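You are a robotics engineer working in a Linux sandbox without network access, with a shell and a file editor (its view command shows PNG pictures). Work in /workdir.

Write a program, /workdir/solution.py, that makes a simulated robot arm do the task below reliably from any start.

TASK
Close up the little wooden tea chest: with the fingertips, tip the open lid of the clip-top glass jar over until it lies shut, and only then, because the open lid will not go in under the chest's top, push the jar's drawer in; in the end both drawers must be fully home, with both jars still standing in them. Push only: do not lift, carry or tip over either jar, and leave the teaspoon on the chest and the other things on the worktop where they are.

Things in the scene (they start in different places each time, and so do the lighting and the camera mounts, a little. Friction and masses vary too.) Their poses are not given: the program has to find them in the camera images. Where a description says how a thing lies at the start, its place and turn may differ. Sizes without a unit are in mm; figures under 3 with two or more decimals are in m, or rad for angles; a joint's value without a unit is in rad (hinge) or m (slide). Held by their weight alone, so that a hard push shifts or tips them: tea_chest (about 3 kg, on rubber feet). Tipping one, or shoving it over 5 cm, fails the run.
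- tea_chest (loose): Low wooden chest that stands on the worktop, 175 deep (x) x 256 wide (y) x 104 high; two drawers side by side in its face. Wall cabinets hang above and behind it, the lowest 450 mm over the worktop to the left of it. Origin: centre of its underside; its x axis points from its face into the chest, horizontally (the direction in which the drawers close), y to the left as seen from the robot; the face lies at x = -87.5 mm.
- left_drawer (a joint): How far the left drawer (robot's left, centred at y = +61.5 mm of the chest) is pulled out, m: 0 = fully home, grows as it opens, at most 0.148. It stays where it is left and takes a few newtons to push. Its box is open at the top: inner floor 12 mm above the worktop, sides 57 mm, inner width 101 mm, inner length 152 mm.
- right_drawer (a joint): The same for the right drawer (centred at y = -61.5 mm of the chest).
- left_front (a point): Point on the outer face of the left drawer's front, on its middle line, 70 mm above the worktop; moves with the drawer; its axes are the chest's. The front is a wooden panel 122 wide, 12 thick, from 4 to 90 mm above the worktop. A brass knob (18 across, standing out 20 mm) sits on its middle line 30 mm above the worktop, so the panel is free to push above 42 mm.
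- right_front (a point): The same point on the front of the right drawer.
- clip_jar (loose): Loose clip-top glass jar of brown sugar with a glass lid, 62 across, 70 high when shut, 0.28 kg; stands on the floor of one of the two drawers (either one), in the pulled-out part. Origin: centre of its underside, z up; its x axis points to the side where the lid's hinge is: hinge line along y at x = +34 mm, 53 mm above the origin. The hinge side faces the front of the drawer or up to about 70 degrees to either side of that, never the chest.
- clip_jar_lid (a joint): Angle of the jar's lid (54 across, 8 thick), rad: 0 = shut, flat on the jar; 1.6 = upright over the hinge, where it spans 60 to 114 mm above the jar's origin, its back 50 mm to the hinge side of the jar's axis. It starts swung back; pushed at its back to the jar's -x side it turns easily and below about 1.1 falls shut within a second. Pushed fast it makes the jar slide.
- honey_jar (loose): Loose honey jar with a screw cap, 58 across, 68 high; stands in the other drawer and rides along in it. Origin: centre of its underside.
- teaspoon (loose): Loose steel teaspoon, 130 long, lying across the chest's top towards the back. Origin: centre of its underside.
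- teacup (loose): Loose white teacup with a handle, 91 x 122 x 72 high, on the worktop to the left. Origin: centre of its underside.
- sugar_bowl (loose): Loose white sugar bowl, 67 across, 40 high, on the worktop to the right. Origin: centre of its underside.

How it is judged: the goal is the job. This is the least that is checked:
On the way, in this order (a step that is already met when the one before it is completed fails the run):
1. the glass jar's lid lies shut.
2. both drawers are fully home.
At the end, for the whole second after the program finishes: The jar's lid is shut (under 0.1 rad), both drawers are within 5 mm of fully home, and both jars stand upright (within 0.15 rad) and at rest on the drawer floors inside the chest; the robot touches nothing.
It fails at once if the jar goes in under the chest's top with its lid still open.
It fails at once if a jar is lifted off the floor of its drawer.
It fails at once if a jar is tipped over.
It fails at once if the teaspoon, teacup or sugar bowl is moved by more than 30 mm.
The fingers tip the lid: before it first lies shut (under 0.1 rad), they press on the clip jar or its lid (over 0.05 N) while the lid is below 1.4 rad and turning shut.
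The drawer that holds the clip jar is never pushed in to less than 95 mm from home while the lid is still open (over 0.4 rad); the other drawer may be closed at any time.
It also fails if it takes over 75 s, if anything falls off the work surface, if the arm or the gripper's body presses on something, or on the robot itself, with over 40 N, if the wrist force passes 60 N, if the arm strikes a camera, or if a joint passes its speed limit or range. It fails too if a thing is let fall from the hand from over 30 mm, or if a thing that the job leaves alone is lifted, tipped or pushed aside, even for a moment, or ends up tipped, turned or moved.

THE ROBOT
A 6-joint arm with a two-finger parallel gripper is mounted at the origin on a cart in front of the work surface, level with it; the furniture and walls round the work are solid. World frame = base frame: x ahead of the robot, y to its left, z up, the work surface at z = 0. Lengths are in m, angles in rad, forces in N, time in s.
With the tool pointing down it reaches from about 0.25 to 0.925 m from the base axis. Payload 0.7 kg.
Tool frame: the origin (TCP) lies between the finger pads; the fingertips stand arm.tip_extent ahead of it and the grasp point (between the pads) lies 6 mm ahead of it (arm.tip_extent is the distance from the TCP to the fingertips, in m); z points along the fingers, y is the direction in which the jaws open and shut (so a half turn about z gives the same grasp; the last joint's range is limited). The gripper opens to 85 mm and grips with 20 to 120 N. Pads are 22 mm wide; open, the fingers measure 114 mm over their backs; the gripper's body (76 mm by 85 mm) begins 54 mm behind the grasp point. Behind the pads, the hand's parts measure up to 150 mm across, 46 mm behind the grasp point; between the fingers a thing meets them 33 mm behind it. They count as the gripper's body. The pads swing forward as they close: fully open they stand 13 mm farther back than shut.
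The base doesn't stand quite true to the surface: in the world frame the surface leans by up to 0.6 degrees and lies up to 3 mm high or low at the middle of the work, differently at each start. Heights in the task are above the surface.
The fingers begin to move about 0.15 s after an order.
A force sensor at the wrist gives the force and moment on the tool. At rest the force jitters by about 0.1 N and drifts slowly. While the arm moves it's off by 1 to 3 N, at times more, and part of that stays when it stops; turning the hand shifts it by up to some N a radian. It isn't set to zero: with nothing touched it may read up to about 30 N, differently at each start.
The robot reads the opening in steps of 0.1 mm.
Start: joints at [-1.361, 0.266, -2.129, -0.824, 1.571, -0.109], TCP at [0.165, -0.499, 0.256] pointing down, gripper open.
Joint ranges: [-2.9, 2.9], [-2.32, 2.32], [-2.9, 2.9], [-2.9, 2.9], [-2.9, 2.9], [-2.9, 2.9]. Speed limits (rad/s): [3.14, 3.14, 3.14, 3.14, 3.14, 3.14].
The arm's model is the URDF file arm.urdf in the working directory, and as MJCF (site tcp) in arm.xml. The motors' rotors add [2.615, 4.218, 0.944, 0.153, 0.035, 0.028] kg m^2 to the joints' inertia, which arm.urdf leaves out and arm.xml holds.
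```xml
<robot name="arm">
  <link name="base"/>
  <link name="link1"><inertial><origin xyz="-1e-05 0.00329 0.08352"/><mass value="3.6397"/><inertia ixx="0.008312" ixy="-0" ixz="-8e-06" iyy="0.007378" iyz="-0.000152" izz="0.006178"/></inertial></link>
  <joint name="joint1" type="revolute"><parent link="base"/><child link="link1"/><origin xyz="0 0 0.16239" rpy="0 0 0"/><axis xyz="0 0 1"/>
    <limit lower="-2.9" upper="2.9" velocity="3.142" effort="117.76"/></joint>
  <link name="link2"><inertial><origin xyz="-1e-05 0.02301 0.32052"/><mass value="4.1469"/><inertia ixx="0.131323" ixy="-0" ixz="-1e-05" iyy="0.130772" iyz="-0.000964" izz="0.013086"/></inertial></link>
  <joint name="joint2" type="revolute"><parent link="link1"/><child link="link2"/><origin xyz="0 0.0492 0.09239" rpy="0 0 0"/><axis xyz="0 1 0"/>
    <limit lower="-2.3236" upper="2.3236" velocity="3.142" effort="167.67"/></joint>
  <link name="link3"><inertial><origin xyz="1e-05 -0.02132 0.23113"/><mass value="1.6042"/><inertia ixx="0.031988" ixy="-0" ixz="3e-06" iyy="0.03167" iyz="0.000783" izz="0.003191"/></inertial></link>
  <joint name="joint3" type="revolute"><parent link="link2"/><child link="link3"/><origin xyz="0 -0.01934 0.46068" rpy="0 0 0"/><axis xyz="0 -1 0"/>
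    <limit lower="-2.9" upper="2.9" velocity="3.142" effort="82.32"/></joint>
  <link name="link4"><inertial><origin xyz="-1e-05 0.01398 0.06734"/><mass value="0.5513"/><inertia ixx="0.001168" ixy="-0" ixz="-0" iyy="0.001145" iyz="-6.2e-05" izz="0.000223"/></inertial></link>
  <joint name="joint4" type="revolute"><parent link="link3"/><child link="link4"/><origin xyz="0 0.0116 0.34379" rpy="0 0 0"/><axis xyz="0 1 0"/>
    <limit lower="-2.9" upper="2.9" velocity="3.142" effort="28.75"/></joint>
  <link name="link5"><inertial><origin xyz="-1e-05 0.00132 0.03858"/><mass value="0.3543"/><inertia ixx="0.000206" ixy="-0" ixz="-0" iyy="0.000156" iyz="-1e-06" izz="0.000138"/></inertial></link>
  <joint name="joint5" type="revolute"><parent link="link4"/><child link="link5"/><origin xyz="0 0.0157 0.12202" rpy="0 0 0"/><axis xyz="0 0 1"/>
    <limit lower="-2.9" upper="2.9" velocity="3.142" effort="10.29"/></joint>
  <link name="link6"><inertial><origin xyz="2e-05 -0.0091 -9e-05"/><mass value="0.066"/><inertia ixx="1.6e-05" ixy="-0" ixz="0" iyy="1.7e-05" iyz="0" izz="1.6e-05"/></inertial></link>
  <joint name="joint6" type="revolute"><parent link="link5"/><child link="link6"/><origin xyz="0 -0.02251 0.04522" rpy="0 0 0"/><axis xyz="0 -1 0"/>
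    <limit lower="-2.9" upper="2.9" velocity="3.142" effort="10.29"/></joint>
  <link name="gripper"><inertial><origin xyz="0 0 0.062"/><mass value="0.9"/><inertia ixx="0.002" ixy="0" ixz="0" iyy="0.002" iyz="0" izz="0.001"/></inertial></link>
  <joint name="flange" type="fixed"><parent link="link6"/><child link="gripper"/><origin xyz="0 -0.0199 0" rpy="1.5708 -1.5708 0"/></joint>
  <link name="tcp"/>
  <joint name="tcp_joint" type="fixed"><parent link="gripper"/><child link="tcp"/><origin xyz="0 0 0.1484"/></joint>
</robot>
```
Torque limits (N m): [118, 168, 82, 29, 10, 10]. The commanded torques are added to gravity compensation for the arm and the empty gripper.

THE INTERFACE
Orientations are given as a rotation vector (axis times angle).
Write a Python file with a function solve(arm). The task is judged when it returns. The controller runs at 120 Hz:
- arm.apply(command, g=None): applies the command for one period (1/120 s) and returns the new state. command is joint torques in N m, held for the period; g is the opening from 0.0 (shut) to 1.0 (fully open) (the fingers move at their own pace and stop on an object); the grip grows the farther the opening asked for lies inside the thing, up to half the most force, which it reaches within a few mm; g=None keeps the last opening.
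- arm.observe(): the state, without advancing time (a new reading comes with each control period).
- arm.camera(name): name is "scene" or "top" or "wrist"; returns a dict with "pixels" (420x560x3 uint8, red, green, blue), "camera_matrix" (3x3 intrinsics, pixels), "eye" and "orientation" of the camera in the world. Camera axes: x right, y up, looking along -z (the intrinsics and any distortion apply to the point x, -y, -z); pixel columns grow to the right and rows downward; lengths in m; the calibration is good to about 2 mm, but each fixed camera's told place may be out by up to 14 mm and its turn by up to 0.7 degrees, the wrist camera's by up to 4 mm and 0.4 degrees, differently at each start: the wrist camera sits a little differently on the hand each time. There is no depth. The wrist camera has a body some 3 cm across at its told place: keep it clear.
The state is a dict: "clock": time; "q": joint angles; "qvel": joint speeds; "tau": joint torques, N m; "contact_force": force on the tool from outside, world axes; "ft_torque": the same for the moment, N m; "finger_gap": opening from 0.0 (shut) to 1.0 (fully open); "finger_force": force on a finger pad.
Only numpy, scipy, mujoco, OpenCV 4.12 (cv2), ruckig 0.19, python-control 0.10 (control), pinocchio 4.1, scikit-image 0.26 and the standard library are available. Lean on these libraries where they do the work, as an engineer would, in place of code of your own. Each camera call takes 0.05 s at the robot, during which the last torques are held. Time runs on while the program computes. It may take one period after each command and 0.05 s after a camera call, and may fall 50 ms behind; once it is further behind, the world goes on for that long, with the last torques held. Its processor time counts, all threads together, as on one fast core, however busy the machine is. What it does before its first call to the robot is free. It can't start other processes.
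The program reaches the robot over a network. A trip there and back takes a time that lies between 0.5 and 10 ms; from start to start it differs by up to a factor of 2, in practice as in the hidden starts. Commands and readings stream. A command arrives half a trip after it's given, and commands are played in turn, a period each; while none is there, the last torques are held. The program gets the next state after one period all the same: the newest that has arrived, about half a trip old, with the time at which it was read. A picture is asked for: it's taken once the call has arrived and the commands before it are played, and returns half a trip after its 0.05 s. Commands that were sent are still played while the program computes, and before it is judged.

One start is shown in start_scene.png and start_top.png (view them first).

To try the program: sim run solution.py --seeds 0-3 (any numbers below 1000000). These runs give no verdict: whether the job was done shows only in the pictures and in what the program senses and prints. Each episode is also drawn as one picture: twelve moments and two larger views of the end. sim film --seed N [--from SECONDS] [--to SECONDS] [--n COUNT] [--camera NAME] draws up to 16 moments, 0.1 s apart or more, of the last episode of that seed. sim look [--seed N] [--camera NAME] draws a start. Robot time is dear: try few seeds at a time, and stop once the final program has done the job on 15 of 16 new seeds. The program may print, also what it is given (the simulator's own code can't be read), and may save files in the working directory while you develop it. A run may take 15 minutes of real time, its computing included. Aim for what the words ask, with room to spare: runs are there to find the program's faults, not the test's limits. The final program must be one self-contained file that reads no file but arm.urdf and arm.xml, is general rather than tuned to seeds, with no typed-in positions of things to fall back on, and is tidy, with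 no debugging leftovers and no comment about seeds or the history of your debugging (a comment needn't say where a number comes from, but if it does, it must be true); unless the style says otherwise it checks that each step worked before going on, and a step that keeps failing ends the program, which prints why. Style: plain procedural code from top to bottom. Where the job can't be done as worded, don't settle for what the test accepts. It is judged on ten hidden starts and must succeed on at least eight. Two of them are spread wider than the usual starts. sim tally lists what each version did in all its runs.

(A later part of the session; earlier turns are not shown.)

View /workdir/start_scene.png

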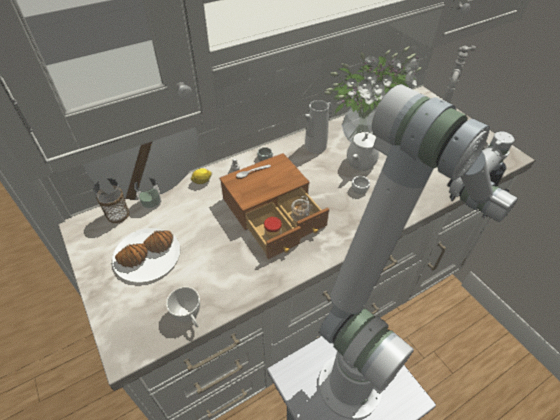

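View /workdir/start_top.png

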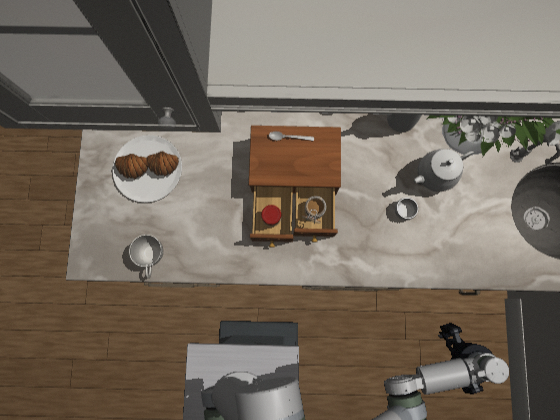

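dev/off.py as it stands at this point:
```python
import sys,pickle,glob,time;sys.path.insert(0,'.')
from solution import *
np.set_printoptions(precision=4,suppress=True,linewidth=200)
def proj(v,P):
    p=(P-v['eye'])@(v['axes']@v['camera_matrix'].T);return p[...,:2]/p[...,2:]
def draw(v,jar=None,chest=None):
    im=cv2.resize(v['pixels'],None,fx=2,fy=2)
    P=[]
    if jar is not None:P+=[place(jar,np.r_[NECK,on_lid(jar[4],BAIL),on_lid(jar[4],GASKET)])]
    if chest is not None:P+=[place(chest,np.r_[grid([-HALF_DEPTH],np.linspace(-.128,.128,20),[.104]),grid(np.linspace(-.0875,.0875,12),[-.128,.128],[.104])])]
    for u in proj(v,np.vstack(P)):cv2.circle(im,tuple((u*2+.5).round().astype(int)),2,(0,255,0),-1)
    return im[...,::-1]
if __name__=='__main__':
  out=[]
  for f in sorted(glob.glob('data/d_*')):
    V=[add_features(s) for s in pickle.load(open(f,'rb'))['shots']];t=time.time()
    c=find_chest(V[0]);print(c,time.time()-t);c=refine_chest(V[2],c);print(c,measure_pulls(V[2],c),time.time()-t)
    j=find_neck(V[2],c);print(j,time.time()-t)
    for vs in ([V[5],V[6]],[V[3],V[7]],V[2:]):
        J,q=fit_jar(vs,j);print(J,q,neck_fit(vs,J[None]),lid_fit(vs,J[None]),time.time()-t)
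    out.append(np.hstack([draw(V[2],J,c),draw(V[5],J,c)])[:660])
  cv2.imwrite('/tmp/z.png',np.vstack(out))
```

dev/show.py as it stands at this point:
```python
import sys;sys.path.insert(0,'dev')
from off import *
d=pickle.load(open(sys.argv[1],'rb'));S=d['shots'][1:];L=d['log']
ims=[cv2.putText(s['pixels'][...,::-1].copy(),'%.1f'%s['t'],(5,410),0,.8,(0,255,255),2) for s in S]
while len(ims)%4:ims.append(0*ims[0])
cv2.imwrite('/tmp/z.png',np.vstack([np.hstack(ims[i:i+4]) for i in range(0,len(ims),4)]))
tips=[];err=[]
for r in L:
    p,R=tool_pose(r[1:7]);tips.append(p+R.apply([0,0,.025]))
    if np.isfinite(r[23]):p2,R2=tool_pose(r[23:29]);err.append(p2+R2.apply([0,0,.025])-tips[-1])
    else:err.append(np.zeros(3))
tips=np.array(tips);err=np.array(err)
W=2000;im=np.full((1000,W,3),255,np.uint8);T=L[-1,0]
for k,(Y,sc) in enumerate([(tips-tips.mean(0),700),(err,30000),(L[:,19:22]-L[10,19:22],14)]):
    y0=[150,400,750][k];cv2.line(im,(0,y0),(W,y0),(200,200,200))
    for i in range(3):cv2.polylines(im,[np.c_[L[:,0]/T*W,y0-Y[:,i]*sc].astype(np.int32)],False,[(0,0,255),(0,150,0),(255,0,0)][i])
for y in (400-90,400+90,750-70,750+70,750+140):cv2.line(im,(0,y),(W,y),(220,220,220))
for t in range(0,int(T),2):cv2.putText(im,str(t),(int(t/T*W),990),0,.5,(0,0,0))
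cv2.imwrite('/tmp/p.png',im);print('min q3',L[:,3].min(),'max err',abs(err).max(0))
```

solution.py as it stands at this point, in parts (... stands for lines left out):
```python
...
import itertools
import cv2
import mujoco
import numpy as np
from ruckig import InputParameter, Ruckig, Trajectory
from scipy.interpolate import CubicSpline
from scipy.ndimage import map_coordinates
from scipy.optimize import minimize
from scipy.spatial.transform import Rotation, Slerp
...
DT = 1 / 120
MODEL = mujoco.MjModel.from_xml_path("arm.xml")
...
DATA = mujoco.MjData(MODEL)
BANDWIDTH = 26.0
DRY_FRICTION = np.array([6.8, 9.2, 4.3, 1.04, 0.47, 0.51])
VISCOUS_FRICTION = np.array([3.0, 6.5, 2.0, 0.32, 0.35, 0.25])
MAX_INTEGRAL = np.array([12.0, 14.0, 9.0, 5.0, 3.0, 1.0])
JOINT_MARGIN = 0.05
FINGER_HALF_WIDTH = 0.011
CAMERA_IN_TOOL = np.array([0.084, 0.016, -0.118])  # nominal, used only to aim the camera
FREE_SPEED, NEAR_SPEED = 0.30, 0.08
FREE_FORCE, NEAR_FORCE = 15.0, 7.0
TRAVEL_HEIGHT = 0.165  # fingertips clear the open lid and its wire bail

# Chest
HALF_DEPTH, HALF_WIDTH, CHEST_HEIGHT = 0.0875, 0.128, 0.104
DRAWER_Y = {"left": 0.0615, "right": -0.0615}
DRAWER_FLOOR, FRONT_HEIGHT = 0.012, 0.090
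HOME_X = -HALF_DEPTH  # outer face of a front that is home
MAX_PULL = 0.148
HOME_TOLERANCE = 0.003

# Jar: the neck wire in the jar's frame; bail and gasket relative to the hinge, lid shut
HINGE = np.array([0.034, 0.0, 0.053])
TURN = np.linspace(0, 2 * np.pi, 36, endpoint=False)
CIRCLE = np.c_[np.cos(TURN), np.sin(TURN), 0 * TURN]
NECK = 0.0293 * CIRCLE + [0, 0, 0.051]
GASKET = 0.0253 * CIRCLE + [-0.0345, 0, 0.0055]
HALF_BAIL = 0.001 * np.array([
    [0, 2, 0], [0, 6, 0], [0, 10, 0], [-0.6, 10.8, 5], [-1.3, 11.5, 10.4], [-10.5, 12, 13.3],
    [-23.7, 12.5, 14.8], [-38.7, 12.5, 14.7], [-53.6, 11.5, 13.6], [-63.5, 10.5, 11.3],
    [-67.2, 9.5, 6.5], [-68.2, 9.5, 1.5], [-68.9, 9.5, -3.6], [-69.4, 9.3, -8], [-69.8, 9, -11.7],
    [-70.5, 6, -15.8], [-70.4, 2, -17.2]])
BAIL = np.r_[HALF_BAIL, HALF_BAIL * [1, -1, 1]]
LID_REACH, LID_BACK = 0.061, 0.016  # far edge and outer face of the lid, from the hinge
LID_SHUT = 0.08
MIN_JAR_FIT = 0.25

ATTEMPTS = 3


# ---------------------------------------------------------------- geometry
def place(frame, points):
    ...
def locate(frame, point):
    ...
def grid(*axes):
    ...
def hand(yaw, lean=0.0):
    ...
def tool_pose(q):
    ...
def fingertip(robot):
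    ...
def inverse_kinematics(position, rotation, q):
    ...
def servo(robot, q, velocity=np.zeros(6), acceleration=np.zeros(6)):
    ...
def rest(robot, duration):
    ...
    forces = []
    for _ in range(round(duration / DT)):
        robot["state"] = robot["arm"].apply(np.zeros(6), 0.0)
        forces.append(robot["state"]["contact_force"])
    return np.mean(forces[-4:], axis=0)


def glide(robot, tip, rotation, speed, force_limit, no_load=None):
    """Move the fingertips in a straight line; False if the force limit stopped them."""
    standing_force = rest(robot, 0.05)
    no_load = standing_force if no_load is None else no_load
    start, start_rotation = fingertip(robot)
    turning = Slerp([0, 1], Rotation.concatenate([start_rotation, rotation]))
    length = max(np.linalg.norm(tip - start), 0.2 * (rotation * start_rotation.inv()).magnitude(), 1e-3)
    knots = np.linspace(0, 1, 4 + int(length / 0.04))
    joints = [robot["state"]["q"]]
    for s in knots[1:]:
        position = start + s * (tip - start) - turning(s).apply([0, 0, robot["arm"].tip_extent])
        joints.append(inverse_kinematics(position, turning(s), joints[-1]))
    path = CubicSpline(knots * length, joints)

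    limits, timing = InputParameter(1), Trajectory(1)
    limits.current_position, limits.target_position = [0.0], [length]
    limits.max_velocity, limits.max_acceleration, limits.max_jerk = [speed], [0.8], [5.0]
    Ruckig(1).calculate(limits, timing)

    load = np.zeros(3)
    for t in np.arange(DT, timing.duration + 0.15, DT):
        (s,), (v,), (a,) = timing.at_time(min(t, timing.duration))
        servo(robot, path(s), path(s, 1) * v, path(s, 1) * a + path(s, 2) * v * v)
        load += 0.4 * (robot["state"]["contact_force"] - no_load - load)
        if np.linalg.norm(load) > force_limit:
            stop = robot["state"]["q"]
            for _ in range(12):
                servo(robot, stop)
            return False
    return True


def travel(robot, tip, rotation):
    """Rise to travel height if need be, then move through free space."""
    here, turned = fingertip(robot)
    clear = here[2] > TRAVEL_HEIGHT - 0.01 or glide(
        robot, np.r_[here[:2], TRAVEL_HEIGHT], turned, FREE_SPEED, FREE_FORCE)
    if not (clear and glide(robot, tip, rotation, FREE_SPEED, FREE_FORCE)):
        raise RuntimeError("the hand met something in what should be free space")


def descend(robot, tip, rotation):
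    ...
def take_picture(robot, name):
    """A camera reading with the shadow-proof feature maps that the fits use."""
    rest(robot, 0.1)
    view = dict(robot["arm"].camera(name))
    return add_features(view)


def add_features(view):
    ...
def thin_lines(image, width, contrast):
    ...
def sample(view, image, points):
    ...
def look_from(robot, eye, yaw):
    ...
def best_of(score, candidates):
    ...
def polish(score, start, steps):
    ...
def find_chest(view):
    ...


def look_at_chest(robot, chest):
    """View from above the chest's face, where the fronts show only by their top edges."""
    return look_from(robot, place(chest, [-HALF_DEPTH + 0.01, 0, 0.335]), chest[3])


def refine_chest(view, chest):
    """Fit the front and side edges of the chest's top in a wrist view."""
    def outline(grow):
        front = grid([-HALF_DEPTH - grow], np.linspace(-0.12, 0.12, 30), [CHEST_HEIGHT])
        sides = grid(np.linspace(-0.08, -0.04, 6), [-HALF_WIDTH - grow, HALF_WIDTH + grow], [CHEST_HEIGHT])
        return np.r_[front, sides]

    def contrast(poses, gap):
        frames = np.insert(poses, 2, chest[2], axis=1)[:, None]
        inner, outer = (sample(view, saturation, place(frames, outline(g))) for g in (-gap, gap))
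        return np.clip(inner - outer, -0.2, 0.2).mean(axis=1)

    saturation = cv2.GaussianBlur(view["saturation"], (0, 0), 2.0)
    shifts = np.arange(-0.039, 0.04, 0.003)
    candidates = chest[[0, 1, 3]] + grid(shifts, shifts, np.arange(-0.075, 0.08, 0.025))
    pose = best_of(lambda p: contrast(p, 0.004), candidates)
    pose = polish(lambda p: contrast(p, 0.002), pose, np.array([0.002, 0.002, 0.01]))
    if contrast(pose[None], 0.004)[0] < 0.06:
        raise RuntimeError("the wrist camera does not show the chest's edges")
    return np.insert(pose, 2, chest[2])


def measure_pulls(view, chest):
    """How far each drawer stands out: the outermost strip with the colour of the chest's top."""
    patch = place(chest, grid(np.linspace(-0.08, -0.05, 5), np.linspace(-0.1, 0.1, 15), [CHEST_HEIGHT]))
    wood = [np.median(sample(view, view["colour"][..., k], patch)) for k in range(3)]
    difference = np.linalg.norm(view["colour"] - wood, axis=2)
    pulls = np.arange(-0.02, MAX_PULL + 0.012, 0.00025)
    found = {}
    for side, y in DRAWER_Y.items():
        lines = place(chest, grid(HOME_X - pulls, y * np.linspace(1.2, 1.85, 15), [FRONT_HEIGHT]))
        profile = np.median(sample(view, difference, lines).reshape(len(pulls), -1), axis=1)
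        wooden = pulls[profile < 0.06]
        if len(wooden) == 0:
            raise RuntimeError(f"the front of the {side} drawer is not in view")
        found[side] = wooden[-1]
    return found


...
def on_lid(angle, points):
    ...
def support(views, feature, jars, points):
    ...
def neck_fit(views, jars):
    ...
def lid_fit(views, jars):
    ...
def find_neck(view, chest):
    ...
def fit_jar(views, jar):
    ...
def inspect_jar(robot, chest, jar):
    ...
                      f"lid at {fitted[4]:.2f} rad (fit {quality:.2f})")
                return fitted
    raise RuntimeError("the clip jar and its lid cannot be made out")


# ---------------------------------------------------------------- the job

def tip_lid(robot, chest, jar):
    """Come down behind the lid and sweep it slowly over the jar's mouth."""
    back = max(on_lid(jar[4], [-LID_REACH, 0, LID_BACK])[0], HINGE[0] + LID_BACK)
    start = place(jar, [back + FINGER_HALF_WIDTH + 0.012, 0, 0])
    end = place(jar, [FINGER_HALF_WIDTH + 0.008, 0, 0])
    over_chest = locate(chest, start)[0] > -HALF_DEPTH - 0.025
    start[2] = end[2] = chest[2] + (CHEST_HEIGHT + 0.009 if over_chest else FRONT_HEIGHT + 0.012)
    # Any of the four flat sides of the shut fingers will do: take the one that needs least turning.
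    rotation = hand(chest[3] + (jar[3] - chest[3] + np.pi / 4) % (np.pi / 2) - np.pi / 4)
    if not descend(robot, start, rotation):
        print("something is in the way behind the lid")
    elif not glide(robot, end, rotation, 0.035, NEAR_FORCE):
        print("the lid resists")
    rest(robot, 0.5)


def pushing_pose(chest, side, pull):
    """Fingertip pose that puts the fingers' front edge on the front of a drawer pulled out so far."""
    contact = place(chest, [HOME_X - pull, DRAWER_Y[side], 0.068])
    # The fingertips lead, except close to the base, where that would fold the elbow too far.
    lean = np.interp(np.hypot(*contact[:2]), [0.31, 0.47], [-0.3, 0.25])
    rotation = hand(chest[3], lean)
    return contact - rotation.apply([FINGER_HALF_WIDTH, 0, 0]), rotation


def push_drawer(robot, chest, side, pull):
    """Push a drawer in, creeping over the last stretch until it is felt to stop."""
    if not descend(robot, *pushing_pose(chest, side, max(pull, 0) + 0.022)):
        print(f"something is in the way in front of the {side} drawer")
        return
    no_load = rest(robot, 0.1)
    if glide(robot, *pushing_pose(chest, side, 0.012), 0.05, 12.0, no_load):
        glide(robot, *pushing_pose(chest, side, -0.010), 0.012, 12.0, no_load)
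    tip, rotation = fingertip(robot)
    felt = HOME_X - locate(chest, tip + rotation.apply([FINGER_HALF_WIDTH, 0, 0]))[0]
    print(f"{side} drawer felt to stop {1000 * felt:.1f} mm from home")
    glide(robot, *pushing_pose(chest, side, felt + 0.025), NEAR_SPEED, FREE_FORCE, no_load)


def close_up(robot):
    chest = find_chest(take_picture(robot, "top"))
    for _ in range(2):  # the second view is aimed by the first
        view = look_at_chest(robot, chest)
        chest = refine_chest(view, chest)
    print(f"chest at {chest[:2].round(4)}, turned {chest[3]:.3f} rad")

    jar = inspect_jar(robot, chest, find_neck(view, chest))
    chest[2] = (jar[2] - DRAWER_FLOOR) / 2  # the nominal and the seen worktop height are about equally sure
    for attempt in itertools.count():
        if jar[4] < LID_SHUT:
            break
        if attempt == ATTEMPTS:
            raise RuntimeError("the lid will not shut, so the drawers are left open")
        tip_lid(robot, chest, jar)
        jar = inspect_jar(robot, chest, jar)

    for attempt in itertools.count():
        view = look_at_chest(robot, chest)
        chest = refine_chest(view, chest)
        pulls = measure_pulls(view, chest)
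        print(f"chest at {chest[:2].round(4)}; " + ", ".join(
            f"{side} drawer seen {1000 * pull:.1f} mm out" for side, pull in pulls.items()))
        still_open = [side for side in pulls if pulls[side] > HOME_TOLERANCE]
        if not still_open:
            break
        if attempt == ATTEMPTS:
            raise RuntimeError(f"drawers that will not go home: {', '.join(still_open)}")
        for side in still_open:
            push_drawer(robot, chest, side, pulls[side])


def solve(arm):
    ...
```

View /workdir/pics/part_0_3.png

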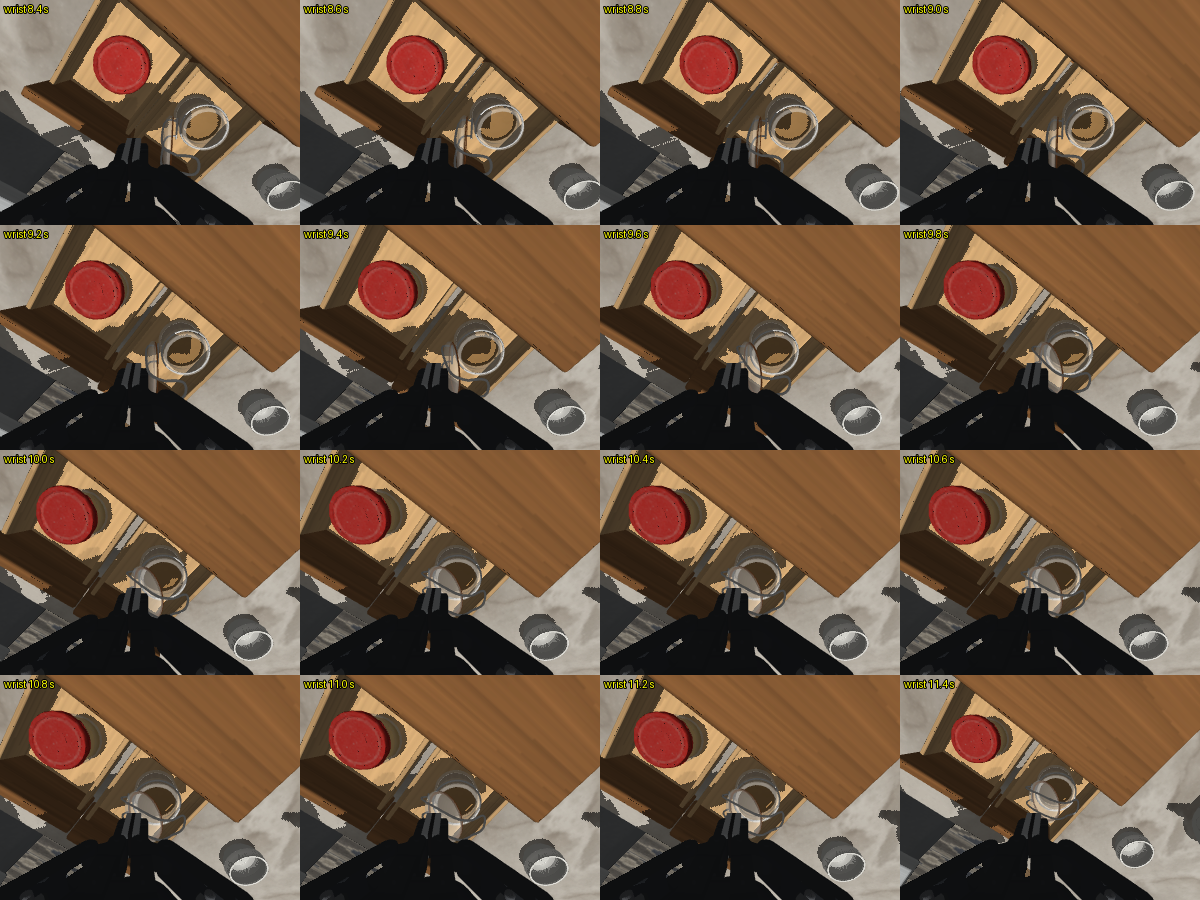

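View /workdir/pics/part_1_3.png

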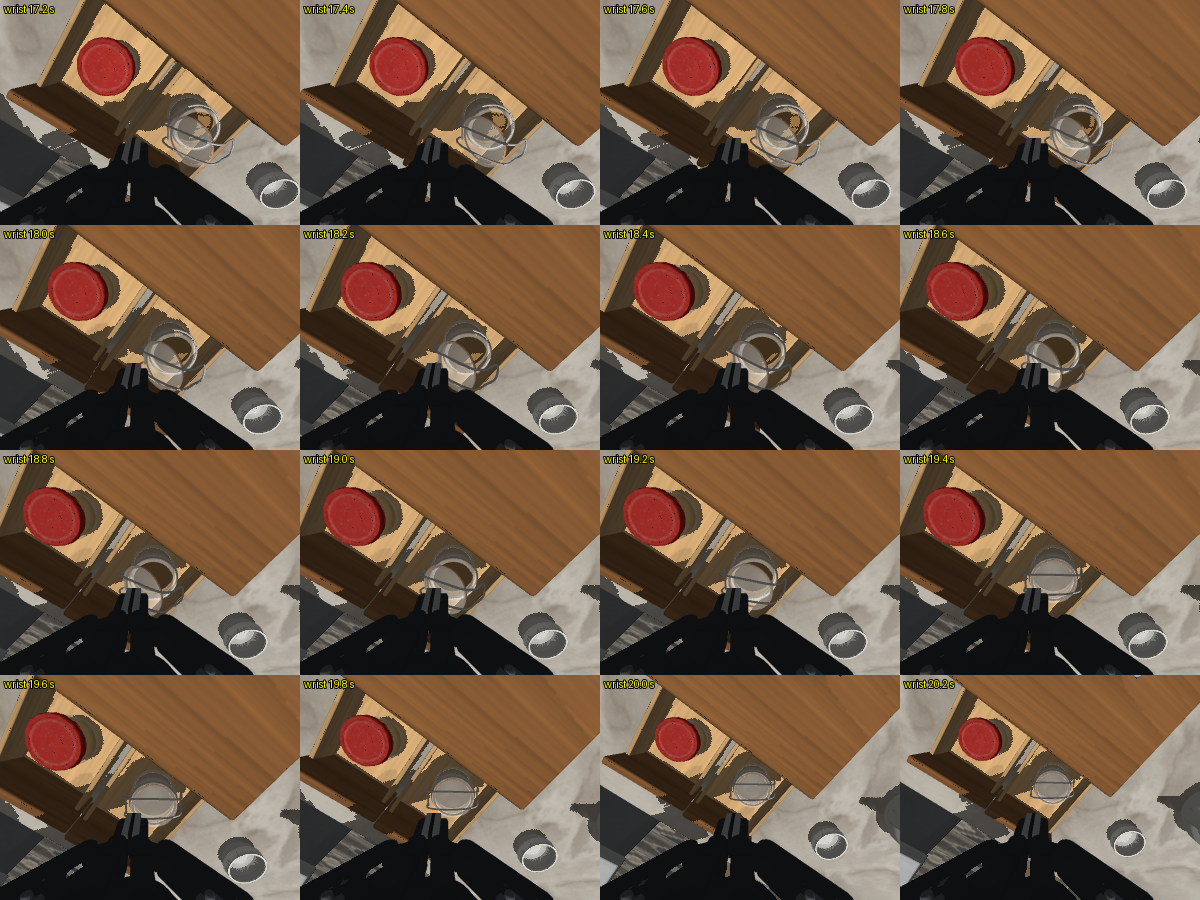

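```bash
cd /workdir; cat > dev/lidf.py <<'E'
import sys;sys.path.insert(0,'dev')
from off import *
d=pickle.load(open(sys.argv[1],'rb'));L=d['log'];V=[add_features(s) for s in d['shots']]
c=refine_chest(V[2],find_chest(V[0]));jar,q=fit_jar(V[3:5],find_neck(V[2],c));print(jar,q)
T=np.array([locate(jar,(lambda p,R:p+R.apply([0,0,.025]))(*tool_pose(r[1:7]))) for r in L])
t0,t1=float(sys.argv[2]),float(sys.argv[3]);i0=np.searchsorted(L[:,0],t0);F=place([0,0,0,-jar[3]],L[:,19:22]-L[i0-10:i0,19:22].mean(0))
for i in range(i0,np.searchsorted(L[:,0],t1),18):print('%.2f'%L[i,0],(T[i]*1000).round(1),F[i-9:i+9].mean(0).round(2))
E
python dev/lidf.py data/r_293006.pkl 8.2 10.8; sim film --seed 3 --from 8.7 --to 10.2 --n 4 --camera scene
```

```text
[ 0.515  -0.2682  0.0101  2.2594  1.7167] 0.71306014
8.20 [81.5  0.  91.1] [ 0.05  0.   -0.02]
8.35 [81.5  0.1 91.1] [ 0.08  0.   -0.05]
8.50 [79.2 -0.1 91.2] [ 0.24 -0.27 -0.06]
8.65 [73.9  0.1 91.1] [ 0.3  -0.39 -0.05]
8.80 [68.7  0.1 91.1] [ 0.69 -0.19 -0.06]
8.95 [63.5  0.  91.1] [ 0.5  -0.37  0.41]
9.10 [58.2  0.  91.1] [ 0.8  -0.51  0.48]
9.25 [52.9  0.  91.1] [0.83 0.   0.74]
9.40 [47.6  0.  91.1] [0.76 0.17 0.64]
9.55 [42.4  0.  91. ] [ 0.31 -0.01  0.85]
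9.70 [37.3  0.1 90.9] [ 0.41 -0.06  0.13]
9.85 [32.   0.  90.9] [ 0.4  -0.19 -0.05]
10.00 [26.7  0.  91. ] [ 0.46 -0.25 -0.21]
10.15 [21.4  0.  91. ] [ 0.34 -0.24 -0.22]
10.30 [19.1 -0.1 91. ] [-0.14  0.05 -0.23]
10.45 [19.1 -0.1 91. ] [ 0.12  0.09 -0.27]
10.60 [19.1 -0.1 91.1] [ 0.15  0.05 -0.27]
10.75 [19.1 -0.1 91.1] [ 0.13  0.04 -0.28]
picture: /workdir/pics/part_2_3.png
```

```bash
cd /workdir; python - <<'E'
s=open('solution.py').read()
def rep(a,b):
    global s
    assert s.count(a)==1,a
    s=s.replace(a,b)
def between(a,b,new):
    global s
    i=s.index(a);j=s.index(b,i);s=s[:i]+new+s[j:]
rep("""HOME_X = -HALF_DEPTH  # outer face of a front that is home
""","""TOP_EDGE_X = -HALF_DEPTH - 0.002  # the top overhangs the face a little
HOME_X = -HALF_DEPTH - 0.012  # outer face of a front that is home: it shuts onto the face
""")
rep("""LID_REACH, LID_BACK = 0.061, 0.016  # far edge and outer face of the lid, from the hinge
""","""PUSH_POINT = np.array([-0.050, 0, 0.016])  # on the lid's back, far from the hinge for a light push
""")
between("def glide(","    limits, timing",'''def follow(robot, tips, rotation, speed, force_limit, no_load=None):
    """Move the fingertips through points, turning evenly; False if the force limit stopped them."""
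    standing_force = rest(robot, 0.05)
    no_load = standing_force if no_load is None else no_load
    start, start_rotation = fingertip(robot)
    turning = Slerp([0, 1], Rotation.concatenate([start_rotation, rotation]))
    along = np.cumsum(np.linalg.norm(np.diff(tips, axis=0, prepend=[start]), axis=1) + 1e-6)
    length = max(along[-1], 0.2 * (rotation * start_rotation.inv()).magnitude(), 1e-3)
    joints = [robot["state"]["q"]]
    for tip, turned in zip(tips, turning(along / along[-1])):
        position = tip - turned.apply([0, 0, robot["arm"].tip_extent])
        joints.append(inverse_kinematics(position, turned, joints[-1]))
    path = CubicSpline(np.r_[0, along / along[-1] * length], joints)

''')
rep('''def travel(robot''','''def glide(robot, tip, rotation, speed, force_limit, no_load=None):
    """Follow a straight line to a point."""
    line = np.linspace(fingertip(robot)[0], tip, 11)[1:]
    return follow(robot, line, rotation, speed, force_limit, no_load)


def travel(robot''')
between("def refine_chest","def measure_pulls",'''def refine_chest(view, chest):
    """Fit the front corners of the chest's top, which stand out against the worktop."""
    def corners(grow):
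        front = grid([TOP_EDGE_X - grow], np.linspace(0.118, 0.124, 6), [CHEST_HEIGHT])
        side = grid(np.linspace(-0.082, -0.045, 6), [HALF_WIDTH + grow], [CHEST_HEIGHT])
        return np.r_[front, side, front * [1, -1, 1], side * [1, -1, 1]]

    def contrast(frames, gap):
        inner, outer = (sample(view, saturation, place(frames[:, None], corners(g))) for g in (-gap, gap))
        return (inner - outer).mean(axis=1)

    saturation = cv2.GaussianBlur(view["saturation"], (0, 0), 2.0)
    shifts = np.arange(-0.045, 0.046, 0.003)
    nearby = grid(shifts, shifts, [-0.004, 0, 0.004], np.arange(-0.075, 0.08, 0.025))
    chest = best_of(lambda f: contrast(f, 0.003), chest + nearby)
    chest = polish(lambda f: contrast(f, 0.0015), chest, np.array([0.002, 0.002, 0.002, 0.01]))
    if contrast(chest[None], 0.003)[0] < 0.2:
        raise RuntimeError("the wrist camera does not show the chest's corners")
    return chest


''')
between("def tip_lid","def pushing_pose",'''def tip_lid(robot, chest, jar, last_angle):
    """Come down behind the lid and lead it along its own arc, since its hinge may hold it half shut."""
    angles = np.linspace(jar[4] + 0.25, last_angle, 16)
    arc = on_lid(angles, PUSH_POINT)
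    behind = angles > 1.2
    arc[behind, 2] = np.maximum(arc[behind, 2], on_lid(jar[4], PUSH_POINT)[2])  # a level run-up
    tips = place(jar, arc + [FINGER_HALF_WIDTH, 0, 0])
    if locate(chest, tips[0])[0] > TOP_EDGE_X - 0.022:
        tips[behind, 2] = np.maximum(tips[behind, 2], chest[2] + CHEST_HEIGHT + 0.008)
    # Either edge of the shut fingers will do: take the one that needs less turning.
    rotation = hand(chest[3] + (jar[3] - chest[3] + np.pi / 2) % np.pi - np.pi / 2)
    if not descend(robot, tips[0], rotation):
        print("something is in the way behind the lid")
    elif not follow(robot, tips[1:], rotation, 0.028, NEAR_FORCE):
        print("the lid resists")


''')
rep("def push_drawer(robot, chest, side, pull):","def push_drawer(robot, chest, side, pull, force_limit):")
rep("side, 0.012), 0.05, 12.0, no_load)","side, 0.010), 0.05, force_limit, no_load)")
rep("0.012, 12.0, no_load)","0.012, force_limit, no_load)")
rep("NEAR_SPEED, FREE_FORCE, no_load)","NEAR_SPEED, np.inf)")
rep("    chest[2] = (jar[2] - DRAWER_FLOOR) / 2  # the nominal and the seen worktop height are about equally sure\n","")
rep("tip_lid(robot, chest, jar)\n","tip_lid(robot, chest, jar, 0.15 - 0.12 * attempt)\n")
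rep("push_drawer(robot, chest, side, pulls[side])","push_drawer(robot, chest, side, pulls[side], 12.0 + 3.0 * attempt)")
rep('print(f"chest at {chest[:2].round(4)}, turned','print(f"chest at {chest[:3].round(4)}, turned')
rep('''    view = dict(robot["arm"].camera(name))
    return add_features(view)
''','''    return add_features(dict(robot["arm"].camera(name)))
''')
open('solution.py','w').write(s)
E
python - <<'E'
import sys;sys.path.insert(0,'dev')
from off import *
V=[add_features(s) for s in pickle.load(open('data/r_293006.pkl','rb'))['shots']]
c=find_chest(V[0])
for i in (1,2,9,10):
    t=time.time();c=refine_chest(V[i],c);print(c,measure_pulls(V[i],c),time.time()-t)
for f in sorted(glob.glob('data/d_*')):
    V=[add_features(s) for s in pickle.load(open(f,'rb'))['shots']];print(refine_chest(V[2],find_chest(V[0])))
E
```

```text
[ 0.6504 -0.2024  0.0006  0.0324] {'left': np.float64(0.11550000000000012), 'right': np.float64(0.12175000000000012)} 0.13650131225585938
[ 0.6502 -0.2024  0.0007  0.0326] {'left': np.float64(0.11525000000000012), 'right': np.float64(0.12125000000000012)} 0.1125485897064209
[ 0.6502 -0.2024  0.0007  0.0329] {'left': np.float64(0.11525000000000012), 'right': np.float64(0.12150000000000012)} 0.10774469375610352
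[ 0.6503 -0.2023  0.0008  0.0332] {'left': np.float64(-0.0004999999999999831), 'right': np.float64(-0.0002499999999999829)} 0.11259841918945312
[ 0.6496 -0.2023  0.0009  0.0326]
[ 0.6991 -0.1012  0.0008 -0.1676]
```

```bash
cd /workdir; cat solution.py dev/rec_tail.py > dev/rec.py; sim run dev/rec.py --seeds 2-4
```

```text
seed 2: ran (39.27 s, 0.69 s of it while the program computed)
  peaks (forces smoothed over 0.04 s; joint_speed as a share of its limit): {'wrist_N': 14.59, 'joint_speed': 0.5}
  printed:
    chest at [ 0.6992 -0.101   0.0008], turned -0.166 rad
    jar at [ 0.5486 -0.0114  0.011 ], hinge toward -0.38, lid at 1.64 rad (fit 0.68)
    jar at [ 0.5485 -0.0111  0.0139], hinge toward -0.38, lid at -0.02 rad (fit 0.37)
    chest at [ 0.6992 -0.101 ]; left drawer seen 126.0 mm out, right drawer seen 128.3 mm out
    left drawer felt to stop -4.2 mm from home
    right drawer felt to stop -4.6 mm from home
    chest at [ 0.6993 -0.101 ]; left drawer seen 0.0 mm out, right drawer seen -0.2 mm out
    done: the lid is shut and both drawers are home
    data/r_290099.pkl
seed 3: ran (38.28 s, 0.7 s of it while the program computed)
  peaks (forces smoothed over 0.04 s; joint_speed as a share of its limit): {'wrist_N': 14.52, 'joint_speed': 0.55}
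  printed:
    chest at [ 0.6503 -0.2023  0.0007], turned 0.033 rad
    jar at [ 0.5151 -0.2682  0.0102], hinge toward 2.26, lid at 1.72 rad (fit 0.72)
    jar at [ 0.5149 -0.2681  0.0112], hinge toward 2.25, lid at -0.01 rad (fit 0.35)
    chest at [ 0.6503 -0.2023]; left drawer seen 115.5 mm out, right drawer seen 121.5 mm out
    left drawer felt to stop -1.5 mm from home
    right drawer felt to stop -1.5 mm from home
    chest at [ 0.6506 -0.2023]; left drawer seen -0.2 mm out, right drawer seen -0.2 mm out
    done: the lid is shut and both drawers are home
    data/r_293006.pkl
seed 4: ran (37.61 s, 0.76 s of it while the program computed)
  peaks (forces smoothed over 0.04 s; joint_speed as a share of its limit): {'wrist_N': 14.05, 'joint_speed': 0.46}
  printed:
    chest at [ 0.6853 -0.1808  0.0008], turned -0.164 rad
    jar at [ 0.562  -0.1006  0.0114], hinge toward 3.08, lid at 1.58 rad (fit 0.69)
    jar at [ 0.5619 -0.1007  0.0129], hinge toward 3.08, lid at -0.02 rad (fit 0.38)
    chest at [ 0.6852 -0.1809]; left drawer seen 127.0 mm out, right drawer seen 122.0 mm out
    left drawer felt to stop -0.9 mm from home
    right drawer felt to stop -0.6 mm from home
    chest at [ 0.6853 -0.1808]; left drawer seen -0.2 mm out, right drawer seen 0.0 mm out
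    done: the lid is shut and both drawers are home
    data/r_311140.pkl
seed 2 drawn, picture: /workdir/pics/film_7_2.png
seed 3 drawn, picture: /workdir/pics/film_7_3.png
seed 4 drawn, picture: /workdir/pics/film_7_4.png
3 run
```

```bash
cd /workdir; python dev/show.py data/r_290099.pkl; python dev/lidf.py data/r_290099.pkl 8.2 12.5; python dev/lidf.py data/r_293006.pkl 8.2 13; sim film --seed 2 --from 7.2 --to 12.5 --n 12 --camera wrist
```

View /tmp/z.png

View /tmp/p.png

```text
min q3 -2.621840974361741 max err [0.0023 0.0022 0.0019]
[ 0.5486 -0.0114  0.011  -0.3801  1.6424] 0.6785143
8.20 [ 76.   -0.3 154.1] [-0.06 -0.    0.22]
8.35 [ 76.   -0.3 148. ] [-0.07  0.18  0.25]
8.50 [ 76.   -0.3 136.2] [ 0.56 -0.05 -0.09]
8.65 [ 76.1  -0.3 124.2] [ 0.28  0.09 -0.37]
8.80 [ 76.   -0.3 112.2] [ 0.2  -0.03 -0.1 ]
8.95 [ 76.1  -0.3 102.7] [-0.11  0.16 -0.53]
9.10 [ 76.2  -0.2 102.1] [-0.06  0.17  0.03]
9.25 [ 76.2  -0.2 102.1] [-0.    0.16  0.03]
9.40 [ 74.2  -0.4 102. ] [0.23 0.24 0.22]
9.55 [ 69.9  -0.1 101.8] [ 0.18 -0.16 -0.22]
9.70 [ 65.8  -0.1 101.9] [ 0.48  0.03 -0.08]
9.85 [ 61.8  -0.1 102.9] [ 0.44 -0.08 -0.48]
10.00 [ 57.6  -0.  104. ] [ 0.28 -0.08 -0.05]
10.15 [ 53.5   0.  104.9] [ 0.47 -0.11 -0.35]
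10.30 [ 49.3   0.  105.4] [ 0.53 -0.14 -0.29]
10.45 [ 45.1   0.  105.5] [ 0.16 -0.04 -0.18]
10.60 [ 40.9   0.  105.3] [ 0.39  0.21 -0.36]
10.75 [ 36.7  -0.  104.8] [ 0.4   0.35 -0.1 ]
10.90 [ 32.6   0.  104. ] [ 0.25 -0.17  0.07]
11.05 [ 28.6  -0.  102.7] [0.13 0.06 0.24]
11.20 [ 24.7   0.  101. ] [-0.01  0.14  0.27]
11.35 [20.8 -0.  99.3] [-0.01 -0.11  0.08]
11.50 [17.1 -0.1 97.7] [ 0.14  0.06 -0.06]
11.65 [13.6 -0.  95.7] [ 0.07  0.18 -0.18]
11.80 [10.5 -0.1 92.7] [0.27 0.18 0.33]
11.95 [ 7.4 -0.1 89.7] [0.15 0.12 0.36]
12.10 [ 4.6 -0.1 86.6] [ 0.13  0.29 -0.26]
12.25 [ 2.1 -0.1 83.3] [0.43 0.05 0.03]
12.40 [-0.2 -0.1 79.7] [0.08 0.17 0.17]
[ 0.515  -0.2681  0.0101  2.2596  1.7165] 0.7148837
8.20 [ 79.    0.1 100.9] [ 0.14 -0.04  0.02]
8.35 [ 78.9   0.1 100.4] [ 0.12 -0.21  0.45]
8.50 [ 78.9   0.1 100.4] [ 0.16 -0.2   0.36]
8.65 [ 76.5  -0.1 100.6] [ 0.44 -0.42  0.58]
8.80 [ 72.3   0.  100.1] [ 0.6  -0.26  0.33]
8.95 [ 68.1   0.  100.4] [ 0.07 -0.4   0.28]
9.10 [ 64.3  -0.1 101.6] [ 0.74 -0.52  0.6 ]
9.25 [ 60.4   0.  102.9] [ 0.76 -0.07  0.42]
9.40 [ 56.3   0.  104.4] [0.77 0.07 0.23]
9.55 [ 52.1   0.1 105.5] [ 0.47 -0.1   0.91]
9.70 [ 47.8  -0.  105.7] [0.57 0.01 1.12]
9.85 [ 43.6  -0.  105.7] [ 0.55 -0.14  1.08]
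10.00 [ 39.5  -0.  105.4] [ 0.6  -0.19  0.88]
10.15 [ 35.3  -0.1 104.7] [ 0.57 -0.23  0.83]
10.30 [ 31.2  -0.  103.9] [0.17 0.08 0.83]
10.45 [ 27.2  -0.  102.6] [0.74 0.08 0.67]
10.60 [ 23.3  -0.1 101.1] [ 0.46 -0.14  0.49]
10.75 [19.4 -0.1 99.3] [ 0.38 -0.29  0.33]
10.90 [15.7 -0.1 97.1] [ 0.47 -0.26  0.69]
11.05 [12.5 -0.1 94.5] [ 0.29 -0.34  0.48]
11.20 [ 9.6  0.  91.6] [ 0.45 -0.34  0.47]
11.35 [ 6.9  0.1 88.4] [ 0.43 -0.26  0.36]
11.50 [ 3.9 -0.1 85.4] [ 0.59 -0.14  0.45]
11.65 [ 1.3 -0.1 82.1] [ 0.34 -0.26  0.53]
11.80 [-0.9 -0.1 78.5] [ 0.34 -0.24  0.21]
11.95 [-1.9 -0.2 76.4] [ 0.21 -0.57  0.27]
12.10 [-1.9 -0.2 76.4] [ 0.31 -0.4   0.39]
12.25 [-1.9 -0.2 76.7] [ 0.39 -0.32  0.17]
12.40 [-1.9 -0.2 87.7] [ 0.27 -0.4  -0.47]
12.55 [ -2.   -0.2 113.5] [-0.06 -0.32  0.27]
12.70 [ -1.9  -0.2 140.4] [ 0.29 -0.62  1.06]
12.85 [ -1.9  -0.2 153.6] [ 0.29 -0.3   0.8 ]
picture: /workdir/pics/part_3_2.png
```

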